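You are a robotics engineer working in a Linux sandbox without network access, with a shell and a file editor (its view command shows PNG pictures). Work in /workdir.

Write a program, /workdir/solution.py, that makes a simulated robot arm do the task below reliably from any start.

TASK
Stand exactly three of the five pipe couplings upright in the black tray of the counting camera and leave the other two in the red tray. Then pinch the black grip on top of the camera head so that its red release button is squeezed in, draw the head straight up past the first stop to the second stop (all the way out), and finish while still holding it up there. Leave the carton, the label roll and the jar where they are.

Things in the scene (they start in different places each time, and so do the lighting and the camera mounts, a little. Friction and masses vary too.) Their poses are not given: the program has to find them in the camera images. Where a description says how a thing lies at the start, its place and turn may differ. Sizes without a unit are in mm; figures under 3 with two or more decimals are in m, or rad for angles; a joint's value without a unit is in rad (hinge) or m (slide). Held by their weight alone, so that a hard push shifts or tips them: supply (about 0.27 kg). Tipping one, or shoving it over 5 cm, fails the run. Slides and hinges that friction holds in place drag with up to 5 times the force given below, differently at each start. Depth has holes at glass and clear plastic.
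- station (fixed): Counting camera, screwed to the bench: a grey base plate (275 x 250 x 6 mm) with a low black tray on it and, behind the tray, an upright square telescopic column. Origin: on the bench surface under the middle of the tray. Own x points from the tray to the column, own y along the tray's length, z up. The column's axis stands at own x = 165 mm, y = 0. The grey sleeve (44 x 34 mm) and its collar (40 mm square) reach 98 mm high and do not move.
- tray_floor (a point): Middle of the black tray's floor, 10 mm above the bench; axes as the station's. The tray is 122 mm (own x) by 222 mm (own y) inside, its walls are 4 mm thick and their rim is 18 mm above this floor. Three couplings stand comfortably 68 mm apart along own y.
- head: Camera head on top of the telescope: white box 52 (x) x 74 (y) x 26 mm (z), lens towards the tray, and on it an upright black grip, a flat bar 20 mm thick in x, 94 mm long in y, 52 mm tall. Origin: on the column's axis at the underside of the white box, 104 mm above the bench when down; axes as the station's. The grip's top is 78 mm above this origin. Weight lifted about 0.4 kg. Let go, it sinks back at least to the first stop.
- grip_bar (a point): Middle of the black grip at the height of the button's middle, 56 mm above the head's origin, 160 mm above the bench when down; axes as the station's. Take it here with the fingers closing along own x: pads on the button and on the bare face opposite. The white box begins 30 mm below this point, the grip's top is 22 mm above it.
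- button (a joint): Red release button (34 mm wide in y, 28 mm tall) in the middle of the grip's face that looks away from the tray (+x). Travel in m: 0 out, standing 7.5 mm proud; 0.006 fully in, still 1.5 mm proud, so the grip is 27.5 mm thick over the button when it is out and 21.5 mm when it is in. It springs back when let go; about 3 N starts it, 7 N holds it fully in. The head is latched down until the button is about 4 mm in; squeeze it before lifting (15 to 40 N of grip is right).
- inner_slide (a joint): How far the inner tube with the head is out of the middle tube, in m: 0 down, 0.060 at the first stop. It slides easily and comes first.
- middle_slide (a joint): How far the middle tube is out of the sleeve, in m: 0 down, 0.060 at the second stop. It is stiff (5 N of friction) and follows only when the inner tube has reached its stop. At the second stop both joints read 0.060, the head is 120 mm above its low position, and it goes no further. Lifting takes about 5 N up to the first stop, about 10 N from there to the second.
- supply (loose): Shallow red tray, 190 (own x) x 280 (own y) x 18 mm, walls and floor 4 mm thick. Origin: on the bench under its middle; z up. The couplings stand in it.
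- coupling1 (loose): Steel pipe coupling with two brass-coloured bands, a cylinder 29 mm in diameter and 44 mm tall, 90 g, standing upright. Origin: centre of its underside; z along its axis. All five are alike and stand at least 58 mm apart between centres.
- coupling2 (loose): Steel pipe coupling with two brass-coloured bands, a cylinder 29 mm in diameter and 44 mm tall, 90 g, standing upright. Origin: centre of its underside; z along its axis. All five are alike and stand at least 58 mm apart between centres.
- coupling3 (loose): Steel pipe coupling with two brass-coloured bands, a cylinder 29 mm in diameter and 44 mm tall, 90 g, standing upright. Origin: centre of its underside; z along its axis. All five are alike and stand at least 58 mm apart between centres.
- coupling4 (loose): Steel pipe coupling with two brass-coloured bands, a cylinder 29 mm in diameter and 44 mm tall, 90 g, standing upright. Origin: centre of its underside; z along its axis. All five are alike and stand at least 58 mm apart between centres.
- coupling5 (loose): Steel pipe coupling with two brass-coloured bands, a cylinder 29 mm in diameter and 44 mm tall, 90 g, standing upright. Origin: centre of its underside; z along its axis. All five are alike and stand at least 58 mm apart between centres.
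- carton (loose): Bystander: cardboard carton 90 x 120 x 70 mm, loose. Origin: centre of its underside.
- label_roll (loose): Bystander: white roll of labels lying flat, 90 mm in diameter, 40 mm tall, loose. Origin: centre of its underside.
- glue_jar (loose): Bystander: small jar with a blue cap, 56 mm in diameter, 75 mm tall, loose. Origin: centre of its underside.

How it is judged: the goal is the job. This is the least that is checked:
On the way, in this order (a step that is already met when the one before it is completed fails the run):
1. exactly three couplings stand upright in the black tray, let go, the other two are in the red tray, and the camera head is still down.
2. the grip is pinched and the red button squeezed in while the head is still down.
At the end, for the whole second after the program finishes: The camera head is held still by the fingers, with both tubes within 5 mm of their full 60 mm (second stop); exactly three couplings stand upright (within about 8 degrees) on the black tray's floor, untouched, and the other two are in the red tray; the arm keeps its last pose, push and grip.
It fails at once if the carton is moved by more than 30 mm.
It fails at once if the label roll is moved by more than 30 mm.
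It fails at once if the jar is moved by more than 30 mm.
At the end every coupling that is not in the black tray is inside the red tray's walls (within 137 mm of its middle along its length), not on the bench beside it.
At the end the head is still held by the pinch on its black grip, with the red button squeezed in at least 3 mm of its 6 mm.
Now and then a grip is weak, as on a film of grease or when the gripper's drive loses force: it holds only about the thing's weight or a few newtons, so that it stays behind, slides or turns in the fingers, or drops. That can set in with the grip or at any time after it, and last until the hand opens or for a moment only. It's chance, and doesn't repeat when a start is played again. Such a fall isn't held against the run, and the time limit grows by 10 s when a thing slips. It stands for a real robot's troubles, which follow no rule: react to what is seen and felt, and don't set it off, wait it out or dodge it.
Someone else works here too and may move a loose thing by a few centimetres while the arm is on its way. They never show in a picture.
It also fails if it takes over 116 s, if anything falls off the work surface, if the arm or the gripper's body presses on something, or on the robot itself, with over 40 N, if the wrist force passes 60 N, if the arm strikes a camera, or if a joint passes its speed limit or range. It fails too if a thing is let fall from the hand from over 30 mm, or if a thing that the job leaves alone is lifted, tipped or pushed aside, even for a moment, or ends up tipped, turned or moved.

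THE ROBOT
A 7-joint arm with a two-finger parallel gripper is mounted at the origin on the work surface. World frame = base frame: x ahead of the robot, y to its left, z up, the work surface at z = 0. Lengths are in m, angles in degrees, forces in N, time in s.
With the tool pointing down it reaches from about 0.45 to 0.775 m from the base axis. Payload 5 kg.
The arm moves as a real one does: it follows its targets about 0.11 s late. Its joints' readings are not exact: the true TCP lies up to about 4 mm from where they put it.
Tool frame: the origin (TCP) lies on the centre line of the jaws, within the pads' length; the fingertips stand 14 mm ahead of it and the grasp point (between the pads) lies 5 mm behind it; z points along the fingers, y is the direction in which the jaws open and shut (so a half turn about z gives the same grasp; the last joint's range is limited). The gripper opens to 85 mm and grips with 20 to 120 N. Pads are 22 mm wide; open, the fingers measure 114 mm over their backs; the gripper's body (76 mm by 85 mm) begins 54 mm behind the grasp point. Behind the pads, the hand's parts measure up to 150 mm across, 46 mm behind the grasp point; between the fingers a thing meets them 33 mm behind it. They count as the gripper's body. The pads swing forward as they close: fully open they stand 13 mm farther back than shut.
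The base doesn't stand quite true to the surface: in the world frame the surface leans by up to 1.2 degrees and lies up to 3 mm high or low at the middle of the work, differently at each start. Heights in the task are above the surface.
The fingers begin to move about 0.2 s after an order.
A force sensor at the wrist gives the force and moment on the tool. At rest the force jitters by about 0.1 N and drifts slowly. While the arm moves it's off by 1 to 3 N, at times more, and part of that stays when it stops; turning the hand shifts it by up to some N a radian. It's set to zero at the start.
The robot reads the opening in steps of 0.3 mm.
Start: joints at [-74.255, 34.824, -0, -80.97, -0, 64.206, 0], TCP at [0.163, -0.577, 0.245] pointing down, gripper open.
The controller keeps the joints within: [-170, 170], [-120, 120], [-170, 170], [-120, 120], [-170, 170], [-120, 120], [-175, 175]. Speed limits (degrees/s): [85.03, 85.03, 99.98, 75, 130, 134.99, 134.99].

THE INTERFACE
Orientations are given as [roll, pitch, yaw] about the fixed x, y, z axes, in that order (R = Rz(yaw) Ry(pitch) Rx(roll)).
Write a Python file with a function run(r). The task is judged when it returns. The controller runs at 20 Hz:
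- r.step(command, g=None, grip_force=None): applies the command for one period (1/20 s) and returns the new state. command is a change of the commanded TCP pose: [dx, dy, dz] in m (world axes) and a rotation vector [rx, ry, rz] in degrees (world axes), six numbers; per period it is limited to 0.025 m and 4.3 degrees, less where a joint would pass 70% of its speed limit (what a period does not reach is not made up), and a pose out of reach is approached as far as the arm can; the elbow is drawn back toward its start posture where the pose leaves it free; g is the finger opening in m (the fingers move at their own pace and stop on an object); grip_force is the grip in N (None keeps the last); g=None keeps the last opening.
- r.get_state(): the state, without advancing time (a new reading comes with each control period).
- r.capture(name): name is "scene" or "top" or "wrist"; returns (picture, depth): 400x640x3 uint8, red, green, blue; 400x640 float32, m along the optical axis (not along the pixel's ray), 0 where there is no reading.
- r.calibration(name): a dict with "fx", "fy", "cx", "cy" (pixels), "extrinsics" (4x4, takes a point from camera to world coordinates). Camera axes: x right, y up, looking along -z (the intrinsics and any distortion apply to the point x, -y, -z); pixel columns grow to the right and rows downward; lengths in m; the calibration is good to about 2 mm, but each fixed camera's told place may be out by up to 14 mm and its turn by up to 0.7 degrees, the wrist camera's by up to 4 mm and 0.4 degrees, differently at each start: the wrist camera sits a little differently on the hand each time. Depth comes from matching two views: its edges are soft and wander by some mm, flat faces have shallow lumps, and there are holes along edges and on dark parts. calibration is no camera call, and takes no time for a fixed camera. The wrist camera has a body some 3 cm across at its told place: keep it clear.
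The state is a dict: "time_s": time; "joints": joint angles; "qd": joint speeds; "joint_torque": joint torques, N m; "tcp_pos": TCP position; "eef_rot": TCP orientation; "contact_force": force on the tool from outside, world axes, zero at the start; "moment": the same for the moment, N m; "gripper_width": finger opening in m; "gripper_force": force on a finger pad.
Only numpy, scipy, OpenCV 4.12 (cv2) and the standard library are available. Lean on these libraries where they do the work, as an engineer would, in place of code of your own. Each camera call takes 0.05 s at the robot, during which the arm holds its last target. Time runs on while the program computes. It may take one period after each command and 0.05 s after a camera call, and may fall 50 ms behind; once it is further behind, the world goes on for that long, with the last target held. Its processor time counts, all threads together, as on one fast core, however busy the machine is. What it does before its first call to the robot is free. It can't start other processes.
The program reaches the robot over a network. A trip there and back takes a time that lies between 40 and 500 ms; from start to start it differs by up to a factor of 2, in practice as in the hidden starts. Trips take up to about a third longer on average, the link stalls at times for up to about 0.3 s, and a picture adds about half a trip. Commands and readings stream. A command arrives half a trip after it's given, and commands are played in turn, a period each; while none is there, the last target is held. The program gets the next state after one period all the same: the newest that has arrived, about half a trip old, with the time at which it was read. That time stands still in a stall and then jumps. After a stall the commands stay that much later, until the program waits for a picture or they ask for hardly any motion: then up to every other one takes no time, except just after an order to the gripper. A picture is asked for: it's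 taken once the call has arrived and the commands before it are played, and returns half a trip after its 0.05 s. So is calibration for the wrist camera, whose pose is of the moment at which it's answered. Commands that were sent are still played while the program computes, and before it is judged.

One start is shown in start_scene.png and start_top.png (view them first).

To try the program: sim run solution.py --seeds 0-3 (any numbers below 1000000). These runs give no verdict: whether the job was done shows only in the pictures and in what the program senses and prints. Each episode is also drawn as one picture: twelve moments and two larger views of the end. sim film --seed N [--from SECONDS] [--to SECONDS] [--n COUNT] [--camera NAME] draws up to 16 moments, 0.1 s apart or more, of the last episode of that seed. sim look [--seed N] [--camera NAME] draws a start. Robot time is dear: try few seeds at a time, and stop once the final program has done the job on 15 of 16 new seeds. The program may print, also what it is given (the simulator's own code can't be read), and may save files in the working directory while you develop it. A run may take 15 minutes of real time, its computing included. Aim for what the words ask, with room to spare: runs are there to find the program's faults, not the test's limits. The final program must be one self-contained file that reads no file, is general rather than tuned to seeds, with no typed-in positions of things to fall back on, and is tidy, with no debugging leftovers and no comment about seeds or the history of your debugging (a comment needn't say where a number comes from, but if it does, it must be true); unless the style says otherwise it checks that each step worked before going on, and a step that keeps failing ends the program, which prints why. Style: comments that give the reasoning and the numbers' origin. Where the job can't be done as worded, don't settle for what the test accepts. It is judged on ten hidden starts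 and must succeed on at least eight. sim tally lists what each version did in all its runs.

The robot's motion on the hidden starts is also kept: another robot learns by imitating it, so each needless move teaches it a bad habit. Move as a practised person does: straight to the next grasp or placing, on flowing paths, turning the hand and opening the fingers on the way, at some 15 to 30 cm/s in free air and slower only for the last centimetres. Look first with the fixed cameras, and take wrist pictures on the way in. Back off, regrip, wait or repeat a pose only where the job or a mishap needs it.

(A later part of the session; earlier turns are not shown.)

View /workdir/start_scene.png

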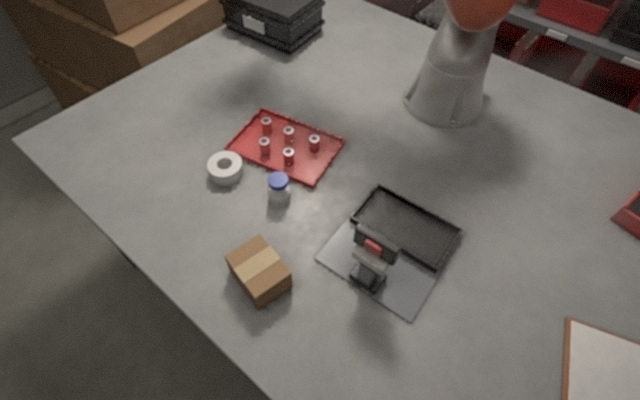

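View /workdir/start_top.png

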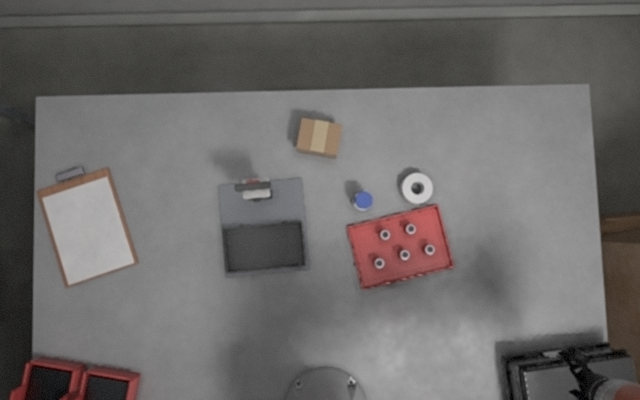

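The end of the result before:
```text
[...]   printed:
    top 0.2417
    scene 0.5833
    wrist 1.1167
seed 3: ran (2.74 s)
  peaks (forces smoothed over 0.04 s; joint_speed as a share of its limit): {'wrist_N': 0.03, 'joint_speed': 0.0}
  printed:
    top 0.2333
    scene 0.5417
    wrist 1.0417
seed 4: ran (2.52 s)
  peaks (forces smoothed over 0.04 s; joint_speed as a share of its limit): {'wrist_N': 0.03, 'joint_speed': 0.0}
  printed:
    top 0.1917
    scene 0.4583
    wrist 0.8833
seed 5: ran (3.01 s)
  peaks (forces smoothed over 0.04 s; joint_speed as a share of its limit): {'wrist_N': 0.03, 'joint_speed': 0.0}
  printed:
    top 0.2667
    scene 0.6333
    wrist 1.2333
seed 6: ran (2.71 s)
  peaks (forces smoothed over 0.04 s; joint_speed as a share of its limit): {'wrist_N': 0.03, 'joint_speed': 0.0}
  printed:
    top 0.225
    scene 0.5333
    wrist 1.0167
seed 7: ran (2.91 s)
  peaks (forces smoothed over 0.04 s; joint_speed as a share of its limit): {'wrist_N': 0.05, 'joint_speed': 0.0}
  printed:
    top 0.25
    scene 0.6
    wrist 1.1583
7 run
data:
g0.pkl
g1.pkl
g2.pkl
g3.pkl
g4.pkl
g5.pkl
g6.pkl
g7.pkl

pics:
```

```bash
cd /workdir; cat > v.py <<'E'
import pickle,numpy as np,cv2
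D=[pickle.load(open(f'data/g{k}.pkl','rb')) for k in range(8)]
for n in ['top','scene']:
    im=np.vstack([np.hstack([D[2*i+j][n][0] for j in range(2)]) for i in range(4)])
    cv2.imwrite(f'pics/{n}.png',im[...,::-1])
def cloud(d,c):
    v,u=np.mgrid[:400,:640]
    P=np.stack([(u-c['cx'])/c['fx']*d,-(v-c['cy'])/c['fy']*d,-d],-1)
    E=c['extrinsics'];return P@E[:3,:3].T+E[:3,3]
rows=[]
for n in ['top','scene','wrist']:
    im,d=D[0][n];P=cloud(d,D[0][n+'_c'])
    h=cv2.applyColorMap(np.clip((P[...,2]+.03)/.15*255,0,255).astype(np.uint8),cv2.COLORMAP_TURBO);h[d==0]=0
    rows.append(np.hstack([im[...,::-1],h]))
cv2.imwrite('pics/d.png',np.vstack(rows))
for d in D: print(d['top_c'].keys(), d['top_c']['extrinsics'][:3,3], d['scene_c']['extrinsics'][:3,3])
E
python3 v.py
```

View /workdir/pics/top.png

View /workdir/pics/scene.png

View /workdir/pics/d.png

```text
dict_keys(['fx', 'fy', 'cx', 'cy', 'extrinsics']) [ 0.52829544 -0.00428262  1.29894322] [0.99966724 0.29578695 0.83866471]
dict_keys(['fx', 'fy', 'cx', 'cy', 'extrinsics']) [0.52217767 0.02520851 1.31253978] [1.01858494 0.2868854  0.77977541]
dict_keys(['fx', 'fy', 'cx', 'cy', 'extrinsics']) [0.51857458 0.01413972 1.31513203] [1.02427197 0.32962029 0.81618466]
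dict_keys(['fx', 'fy', 'cx', 'cy', 'extrinsics']) [0.51422773 0.01851431 1.32459099] [1.01324516 0.30642267 0.8157403 ]
dict_keys(['fx', 'fy', 'cx', 'cy', 'extrinsics']) [0.50473328 0.01298523 1.32049037] [1.00173626 0.29937593 0.81999227]
dict_keys(['fx', 'fy', 'cx', 'cy', 'extrinsics']) [0.55686709 0.00444129 1.31234592] [1.01465724 0.30317884 0.82203916]
dict_keys(['fx', 'fy', 'cx', 'cy', 'extrinsics']) [ 0.48307493 -0.01095394  1.29723706] [0.98402818 0.28163303 0.79829004]
dict_keys(['fx', 'fy', 'cx', 'cy', 'extrinsics']) [0.5150314  0.01064923 1.30026345] [1.00981878 0.28391191 0.81919532]
```

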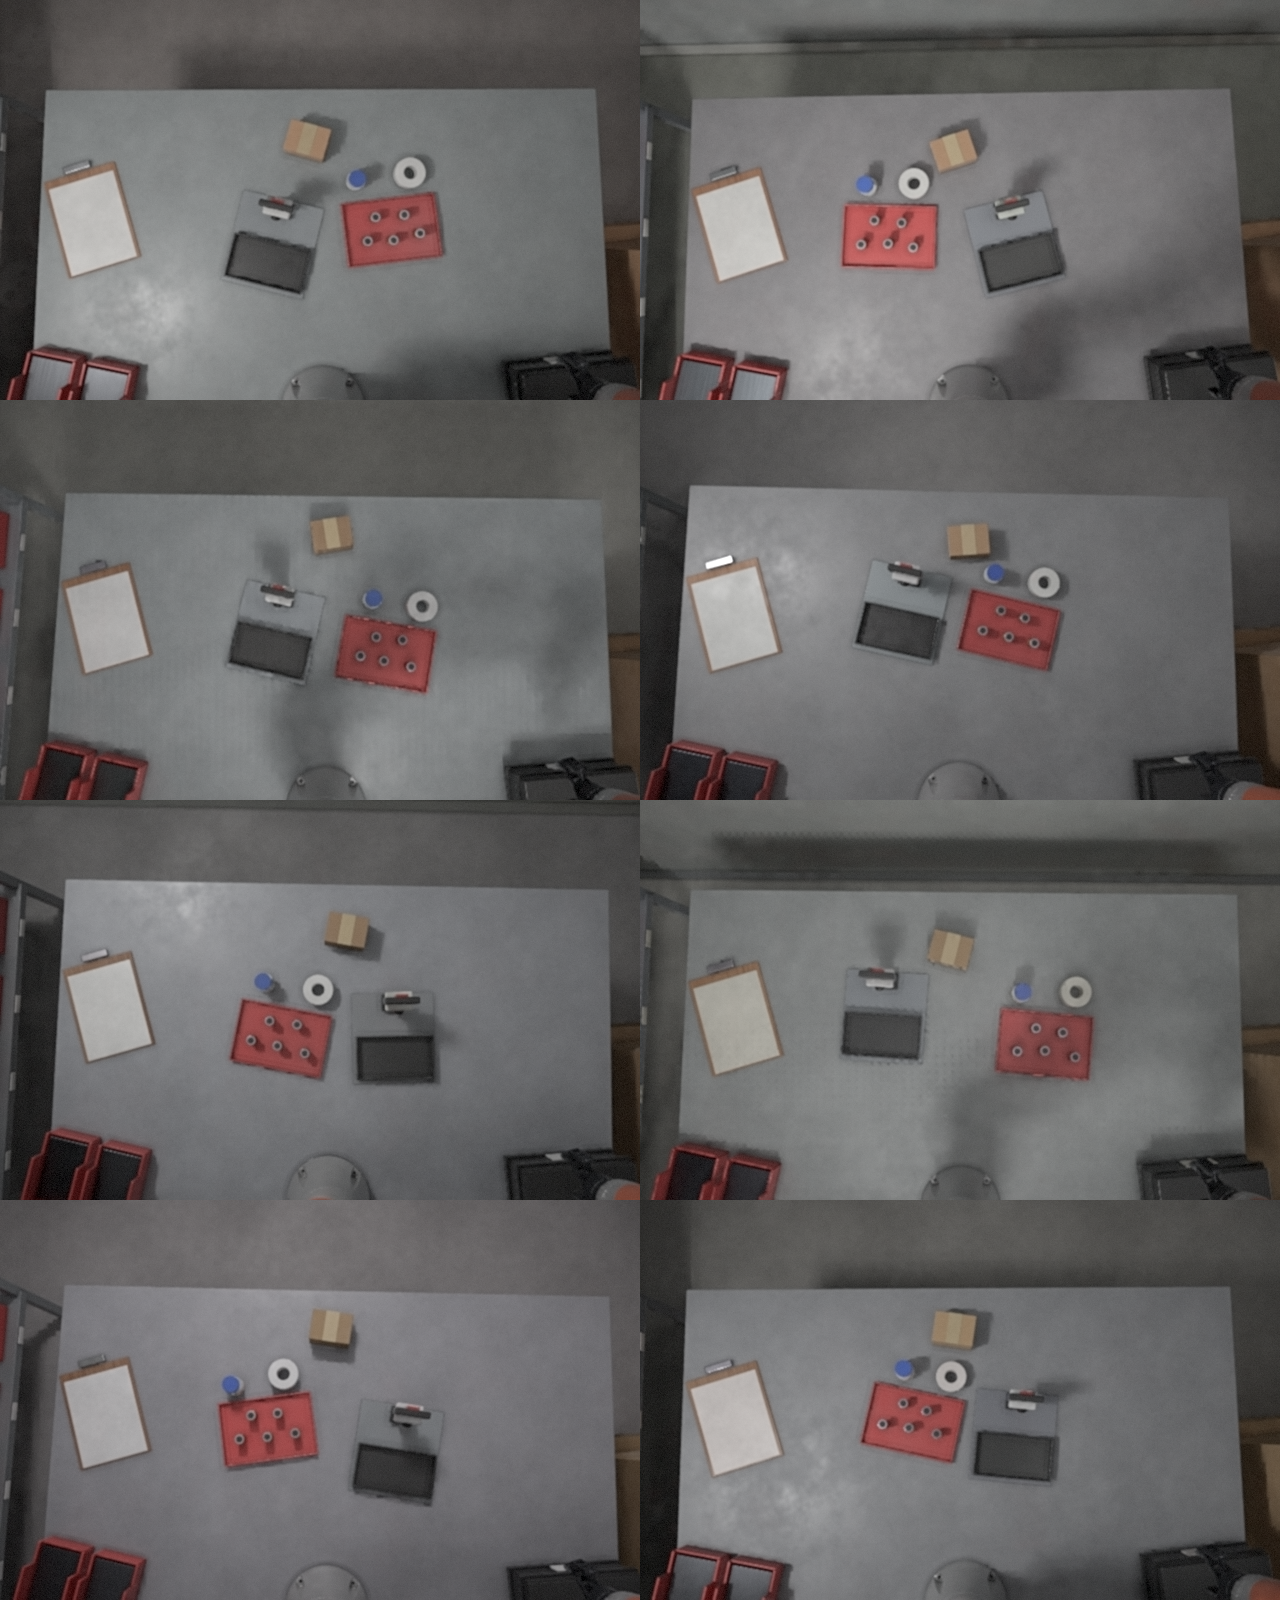

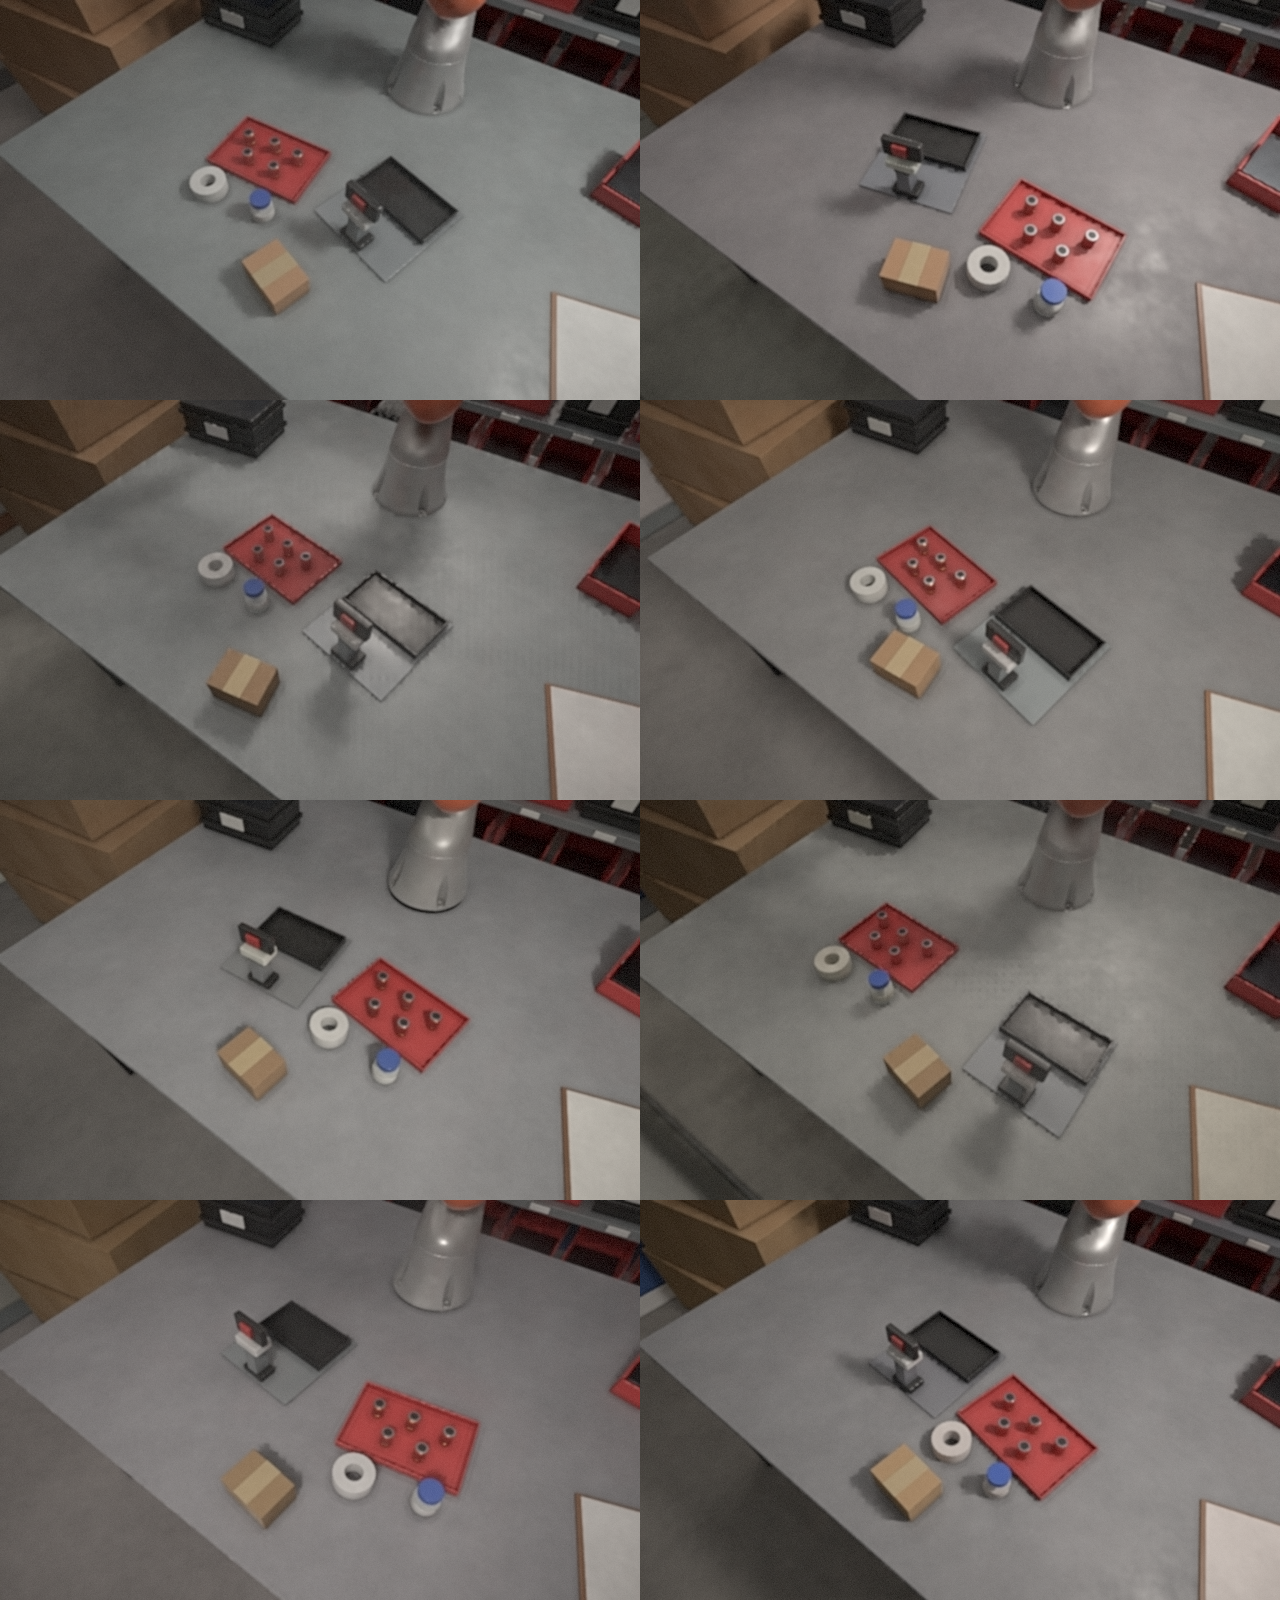

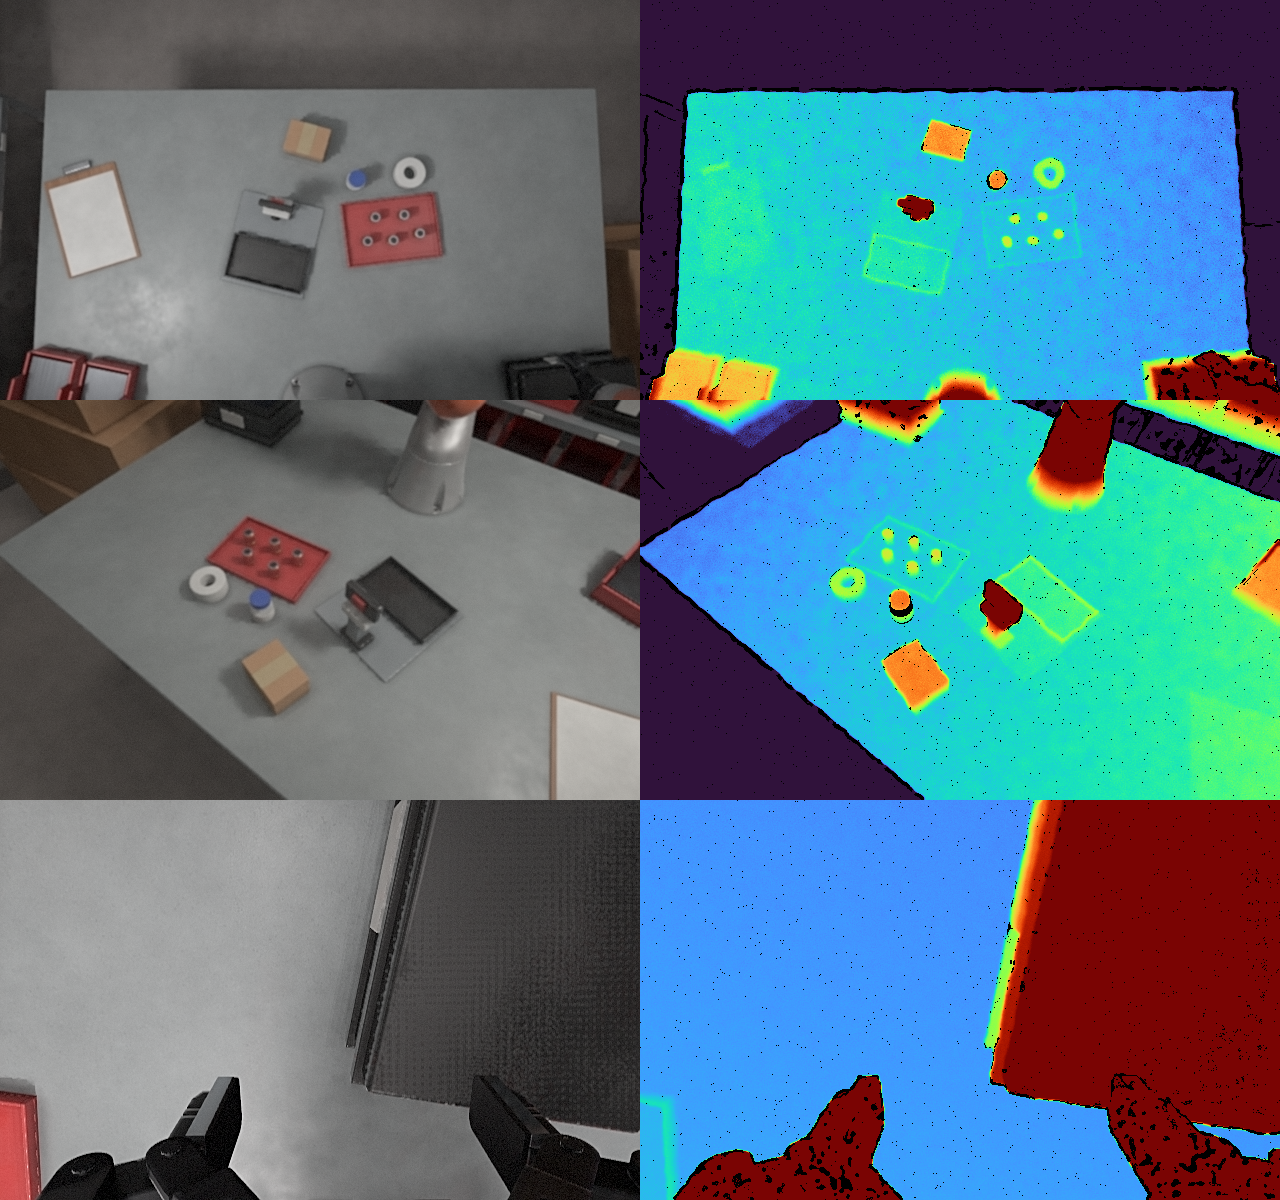

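```bash
cd /workdir; cat > t1.py <<'E'
import pickle,numpy as np,cv2
from scipy import ndimage as ndi
from scipy.spatial.transform import Rotation as Rot
np.set_printoptions(precision=3,suppress=True,linewidth=150)
D=[pickle.load(open(f'data/g{k}.pkl','rb')) for k in range(8)]
def cloud(d,c):
    v,u=np.mgrid[:400,:640]
    P=np.stack([(u-c['cx'])/c['fx']*d,-(v-c['cy'])/c['fy']*d,-d],-1)
    E=c['extrinsics'];return P@E[:3,:3].T+E[:3,3]
tiles=[]
for d in D:
    im,dp=d['top'];P=cloud(dp,d['top_c'])
    rad=np.hypot(P[...,0],P[...,1])
    z=(dp>0)&(rad>.3)&(rad<.85)&(P[...,0]>.25)&(abs(P[...,2])<.3)
    Q=P[z][::5];k=abs(Q[:,2]-np.median(Q[:,2]))<.03
    for t in(.01,.005,.004):
        A=np.c_[Q[:,:2],np.ones(len(Q))];c=np.linalg.lstsq(A[k],Q[k,2],rcond=None)[0];k=abs(A@c-Q[:,2])<t
    H=P[...,2]-P[...,:2]@c[:2]-c[2]
    print(c,(A@c-Q[:,2])[k].std())
    f=im.astype(float)
    red=z&(f[...,0]>1.5*f[...,1])&(f[...,0]>1.5*f[...,2])&(H<.03)
    print(' red',cv2.minAreaRect((P[red][:,:2]*1000).astype(np.float32)))
    tall=z&(H>.15);print(' head',P[tall].mean(0),np.percentile(H[tall],[50,90]))
    dark=z&(f.max(-1)<75)&(H<.035)&(H>.004);l,n=ndi.label(dark);b=l==np.argmax(np.bincount(l[l>0]))
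    print(' dark',cv2.minAreaRect((P[b][:,:2]*1000).astype(np.float32)))
    h=cv2.applyColorMap(np.clip((H+.005)/.06*255,0,255).astype(np.uint8),cv2.COLORMAP_TURBO);h[dp==0]=0
    tiles.append(cv2.resize(np.hstack([im[150:310,190:470,::-1],h[150:310,190:470]]),None,fx=2.5,fy=2.5,interpolation=cv2.INTER_NEAREST))
    s=d['s'];T=np.eye(4);T[:3,:3]=Rot.from_euler('xyz',s['eef_rot'],degrees=True).as_matrix();T[:3,3]=s['tcp_pos']
    X=np.linalg.inv(T)@d['wrist_c']['extrinsics'];print(X[:3,3]*1000,Rot.from_matrix(X[:3,:3]).as_euler('xyz',degrees=True),d['wrist_c']['fx'],d['wrist_c']['cx'],d['wrist_c']['cy'])
    Xi=np.linalg.inv(X);c=d['wrist_c']
    W=cloud(d['wrist'][1],dict(c,extrinsics=X));m=(d['wrist'][1]>0)&(d['wrist'][1]<.16)&(W[...,2]>-.025)&(W[...,2]<.01)
    for sg in(1,-1):
        q=W[m&(W[...,1]*sg>0)];print('   finger',np.percentile(q,[2,50,98],axis=0).T.ravel()*1000)
cv2.imwrite('pics/d.png',np.vstack(tiles[:4]))
cv2.imwrite('pics/w.png',np.vstack([np.hstack([cv2.convertScaleAbs(D[2*i+j]['wrist'][0][220:,:,::-1],alpha=1.6) for j in range(2)]) for i in range(4)]))
E
python3 t1.py
```

View /workdir/pics/d.png

View /workdir/pics/w.png

```text
[-0.004  0.014  0.011] 0.0020767568585942737
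 red ((521.8013305664062, -206.83792114257812), (190.32920837402344, 283.7287902832031), 6.287834644317627)
 head [0.59  0.12  0.184] [0.177 0.182]
 dark ((430.4087829589844, 159.27610778808594), (239.87063598632812, 136.7781219482422), 75.25239562988281)
[  72.491   -9.396 -128.084] [163.151   0.05   89.95 ] 389.70278983317223 325.50163897713236 202.04892458886692
   finger [-20.133   1.453   8.277  44.219  45.085  65.583 -24.701 -14.965   3.434]
   finger [-20.415   3.316   7.884 -71.671 -41.611 -40.138 -24.716 -16.254   1.77 ]
[-0.02   0.01   0.009] 0.0021177876396615814
 red ((495.79339599609375, 249.23277282714844), (283.1940612792969, 191.77969360351562), 87.71470642089844)
 head [ 0.572 -0.106  0.17 ] [0.176 0.182]
 dark ((412.0094909667969, -147.8005828857422), (134.6884765625, 234.68565368652344), 12.921619415283203)
[  72.518   -9.394 -128.127] [163.16    0.049  89.954] 389.70278983317223 325.50163897713236 202.04892458886692
   finger [-17.258   2.522   9.114  40.084  40.893  61.656 -24.656 -15.066   3.21 ]
   finger [-19.899   3.529   8.948 -73.286 -45.026 -44.181 -24.668 -15.607   2.841]
[-0.017 -0.002  0.007] 0.0021010110666494133
 red ((445.7812194824219, -168.90965270996094), (280.1173095703125, 189.3240966796875), 80.09942626953125)
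 head [0.615 0.142 0.169] [0.176 0.181]
 dark ((454.9559326171875, 181.84910583496094), (238.79112243652344, 132.57229614257812), 76.83274841308594)
[  72.496   -9.38  -128.101] [163.156   0.049  89.957] 389.70278983317223 325.50163897713236 202.04892458886692
   finger [-16.362   4.264  10.759  42.932  43.785  72.579 -24.569 -13.119   4.739]
   finger [-14.674   5.917  10.609 -63.635 -42.688 -41.633 -24.604 -13.877   4.308]
[0.01  0.017 0.004] 0.0020954023756756617
 red ((530.1504516601562, -144.40513610839844), (284.09344482421875, 189.36131286621094), 77.1160888671875)
 head [0.68  0.156 0.188] [0.178 0.183]
 dark ((521.2234497070312, 190.260986328125), (240.8426971435547, 128.01080322265625), 78.05560302734375)
[  72.513   -9.352 -128.117] [163.16    0.047  89.957] 389.70278983317223 325.50163897713236 202.04892458886692
   finger [-19.276   0.314   6.969  43.349  44.193  68.131 -24.623 -14.452   2.943]
   finger [-20.259   2.833   7.365 -79.261 -42.753 -41.054 -24.475 -14.663   2.54 ]
[ 0.017 -0.002 -0.007] 0.002103059996014661
 red ((466.5980224609375, 144.49801635742188), (281.9602966308594, 192.6090850830078), 80.05706024169922)
 head [ 0.581 -0.19   0.177] [0.177 0.183]
 dark ((432.9906005859375, -207.8061981201172), (187.5861053466797, 243.5776824951172), 1.5357650518417358)
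[  72.506   -9.387 -128.11 ] [163.157   0.051  89.951] 389.70278983317223 325.50163897713236 202.04892458886692
   finger [-17.114   3.106  10.476  43.136  43.934  63.778 -24.605 -15.42    1.977]
   finger [-20.846   5.611  10.196 -73.16  -42.91  -41.426 -24.639 -15.671   3.589]
[-0.012 -0.005  0.017] 0.002116596149945168
 red ((480.0430908203125, -255.24708557128906), (279.5493469238281, 187.58070373535156), 85.6068115234375)
 head [0.663 0.224 0.181] [0.176 0.182]
 dark ((499.4104919433594, 235.9832000732422), (231.440673828125, 130.15533447265625), 87.13592529296875)
[  72.518   -9.426 -128.094] [163.158   0.046  89.952] 389.70278983317223 325.50163897713236 202.04892458886692
   finger [-20.219   2.921  10.121  43.967  44.969  68.821 -24.684 -16.111   1.349]
   finger [-16.41    5.041  10.009 -62.74  -41.635 -40.539 -24.668 -15.879   3.582]
[ 0.017  0.016 -0.01 ] 0.002110250873753268
 red ((514.900146484375, 186.97952270507812), (194.7268829345703, 281.49847412109375), 9.93327808380127)
 head [ 0.565 -0.216  0.168] [0.174 0.181]
 dark ((400.7269592285156, -198.42922973632812), (239.720703125, 159.28465270996094), 83.4495849609375)
[  72.523   -9.419 -128.139] [163.159   0.049  89.951] 389.70278983317223 325.50163897713236 202.04892458886692
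   finger [-16.998   3.469  10.361  41.527  42.5    63.744 -24.626 -14.752   2.281]
   finger [-15.899   5.054   9.934 -69.778 -44.608 -42.715 -24.626 -14.907   2.889]
[-0.001  0.019 -0.01 ] 0.0020847656501955416
 red ((534.5941772460938, 152.40721130371094), (282.5639953613281, 192.80023193359375), 76.32193756103516)
 head [ 0.588 -0.164  0.16 ] [0.177 0.182]
 dark ((425.07867431640625, -152.15245056152344), (242.7637176513672, 135.74444580078125), 82.9355239868164)
[  72.519   -9.371 -128.11 ] [163.156   0.049  89.958] 389.70278983317223 325.50163897713236 202.04892458886692
   finger [-13.376   5.629  12.605  43.813  44.686  64.329 -24.572 -14.022   4.543]
   finger [-13.064   8.316  12.815 -82.007 -42.267 -40.535 -24.587 -14.152   4.274]
```

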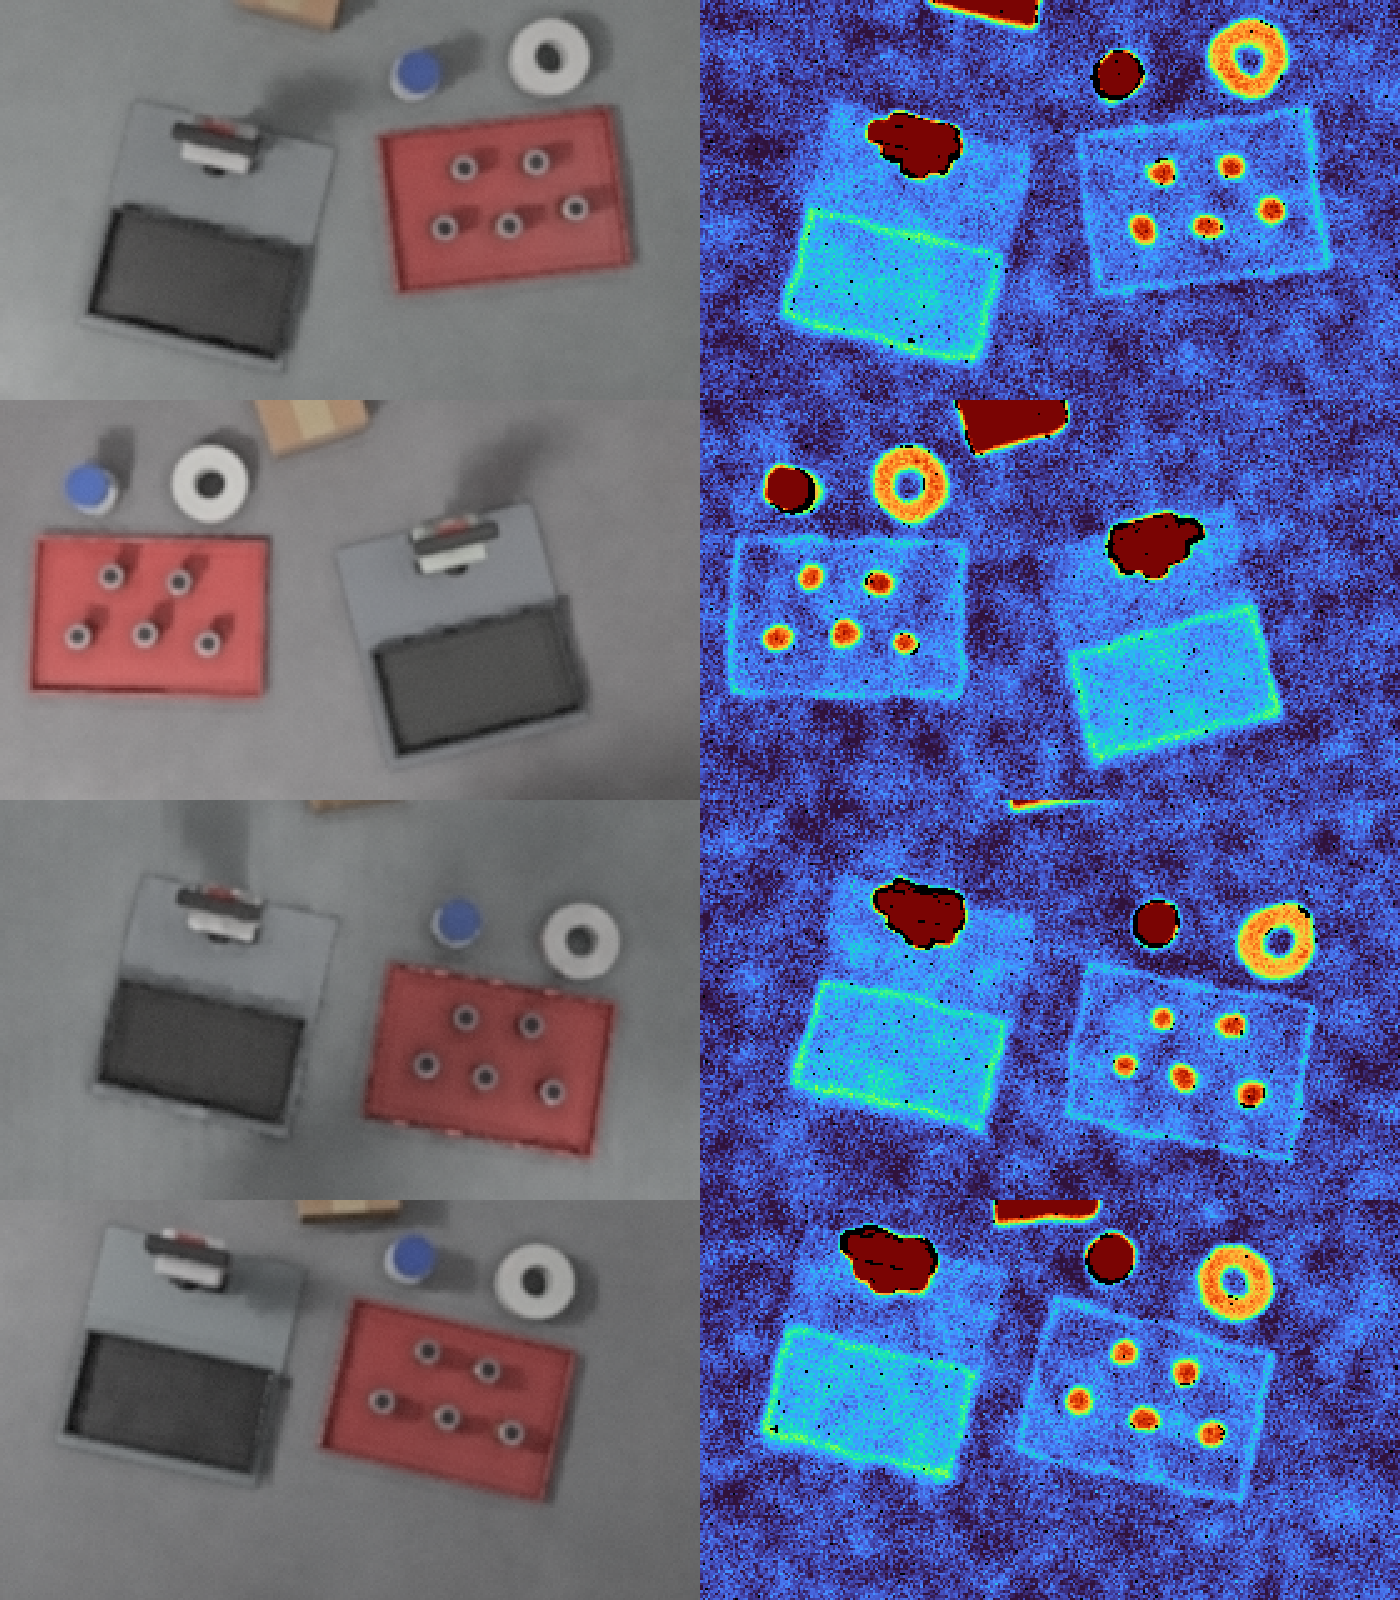

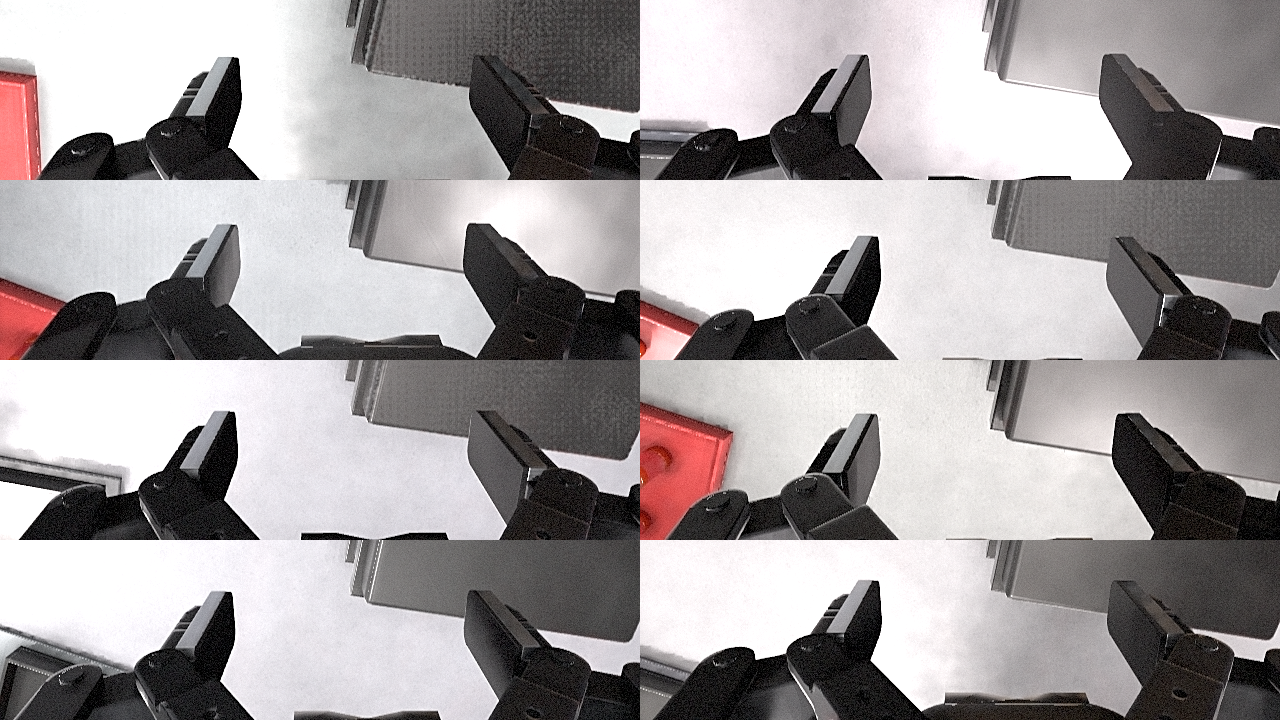

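```bash
cd /workdir; cat > ex.py <<'E'
import numpy as np, pickle, os, cv2
from scipy import ndimage as ndi
from scipy.spatial.transform import Rotation as Rot
def cloud(d,c):
    v,u=np.mgrid[:400,:640]
    P=np.stack([(u-c['cx'])/c['fx']*d,-(v-c['cy'])/c['fy']*d,-d],-1)
    E=c['extrinsics'];return P@E[:3,:3].T+E[:3,3]
def run(r):
    log=[];shots=[]
    s=r.get_state();cmd=s['tcp_pos'].copy();yaw=[s['eef_rot'][2]]
    im,dp=r.capture('top');tc=r.calibration('top');P=cloud(dp,tc)
    rad=np.hypot(P[...,0],P[...,1])
    z=(dp>0)&(rad>.3)&(rad<.85)&(P[...,0]>.25)&(abs(P[...,2])<.3)
    Q=P[z][::5];k=abs(Q[:,2]-np.median(Q[:,2]))<.03
    for t in(.01,.005,.004):
        A=np.c_[Q[:,:2],np.ones(len(Q))];c=np.linalg.lstsq(A[k],Q[k,2],rcond=None)[0];k=abs(A@c-Q[:,2])<t
    H=P[...,2]-P[...,:2]@c[:2]-c[2];f=im.astype(float)
    red=P[z&(f[...,0]>1.5*f[...,1])&(f[...,0]>1.5*f[...,2])&(H<.03)].mean(0)
    head=P[z&(H>.15)].mean(0)
    dark=z&(f.max(-1)<75)&(H<.035)&(H>.004);l,n=ndi.label(dark);tray=P[l==np.argmax(np.bincount(l[l>0]))].mean(0)
    sy=np.degrees(np.arctan2(*(head-tray)[[1,0]]))
    def go(p,y,g,v=.2):
        p=np.array(p);d=p-cmd;n=int(max(np.linalg.norm(d)/v*1.5,abs(y-yaw[0])/40,.6)*20);u=np.linspace(0,1,n+1);u=np.diff(3*u*u-2*u**3)
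        for a in u:
            s=r.step(np.r_[d*a,0,0,(y-yaw[0])*a],g=g);cmd[:]+=d*a;log.append((cmd.copy(),s))
        yaw[0]=y
    def shot():
        a=r.get_state();x=r.capture('wrist');b=r.get_state();y=r.capture('wrist');cal=r.calibration('wrist')
        shots.append((a,x,b,y,cal,r.get_state(),cmd.copy()))
        print(a['time_s'],b['time_s'],(b['tcp_pos']-cmd)*1e3,(r.get_state()['tcp_pos']-cmd)*1e3,b['gripper_width'],b['contact_force'])
    np.set_printoptions(precision=2,suppress=True)
    go([red[0]-.035,red[1],.245],-90,.055)
    go([red[0]-.035,red[1],.13],-90,.055);shot()
    go([red[0]-.035,red[1],.095],-90,.055);shot()
    go([tray[0]+.015,tray[1],.11],sy-90,.029);shot()
    go([tray[0]+.015,tray[1],.24],sy-90,.06)
    go([head[0],head[1],.24],sy-90,.06);shot()
    pickle.dump(dict(top=(im,dp),top_c=tc,log=log,shots=shots),open(f'data/e{len(os.listdir("data"))-8}.pkl','wb'))
E
sim run ex.py --seeds 1-1; sim run ex.py --seeds 2-2
cat > v2.py <<'E'
import pickle,numpy as np,cv2,sys
from ex import cloud
for k in (0,1):
  d=pickle.load(open(f'data/e{k}.pkl','rb'));rows=[]
  for a,x,b,y,cal,s,cmd in d['shots']:
    P=cloud(y[1],cal);P=cloud(x[1],cal)
    h=cv2.applyColorMap(np.clip((P[...,2]+.015)/.08*255,0,255).astype(np.uint8),cv2.COLORMAP_TURBO);h[x[1]==0]=0
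    rows.append(np.hstack([x[0][...,::-1],h]))
    g=[cv2.cvtColor(i[0],cv2.COLOR_RGB2GRAY)[:260].astype(np.float32) for i in (x,y)]
    print(cv2.phaseCorrelate(*g), np.median((x[1]-y[1])[:260])*1e3)
  cv2.imwrite(f'pics/e{k}.png',np.vstack(rows))
E
python3 v2.py
```

View /workdir/pics/e0.png

View /workdir/pics/e1.png

```text
seed 1: ran (17.27 s)
  peaks (forces smoothed over 0.04 s; joint_speed as a share of its limit): {'wrist_N': 1.48, 'joint_speed': 0.42}
  printed:
    7.5833 7.8417 [14.26 -9.5   8.66] [14.38 -9.47  8.18] 0.055104 [-0.6   0.1  -0.35]
    8.8333 9.0917 [14.31 -9.49  8.43] [14.38 -9.49  8.19] 0.055104 [-0.39 -0.25 -0.44]
    12.525 12.7833 [14.39 -9.34  8.17] [14.43 -9.48  8.22] 0.028987 [-0.07  0.    0.16]
    15.2667 15.525 [14.01 -9.54  8.13] [14.4  -9.46  8.2 ] 0.059982999999999995 [ 0.35  0.31 -0.01]
seed 1 drawn, picture: /workdir/pics/film_9_1.png
1 run
seed 2: ran (15.19 s)
  peaks (forces smoothed over 0.04 s; joint_speed as a share of its limit): {'wrist_N': 1.48, 'joint_speed': 0.53}
  printed:
    5.1417 5.4833 [-0.11  0.04  0.22] [ 0.01 -0.01  0.01] 0.055104 [-0.24  0.05 -0.29]
    6.6167 6.9583 [-0.1  -0.06  0.14] [-0.05  0.02 -0.01] 0.055104 [ 0.02 -0.08 -0.01]
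    9.9917 10.3333 [-0.03 -0.09  0.02] [-0.   -0.05  0.04] 0.028987 [-0.14 -0.28 -0.14]
    12.9167 13.2583 [-0.22 -0.04 -0.07] [-0.03 -0.06  0.01] 0.059982999999999995 [-0.06 -0.06  0.09]
seed 2 drawn, picture: /workdir/pics/film_10_2.png
1 run
((1.1603740186543519, -0.11144610176756942), 0.39866584495261864) 5.018115
((0.09876471337656767, 0.4574155756033349), 0.7277760060628256) 2.624117
((-0.8376490645125045, 1.8602957203427195), 0.9051514178735238) -0.122494996
((4.866472241054794, -0.1753801488310387), 0.7004079109651071) -0.053584576
((1.6896919644876789, 0.39814803102675), 0.22101778277644404) 5.0125046
((1.3032958740568574, 0.5450653218338175), 0.4352726271638164) 2.8222501
((-0.4851656291128279, -0.33681908071912403), 0.41347766593650537) -0.047184527
((6.146484619940395, -0.1318610128099067), 0.8558324857994363) -0.02643466
```

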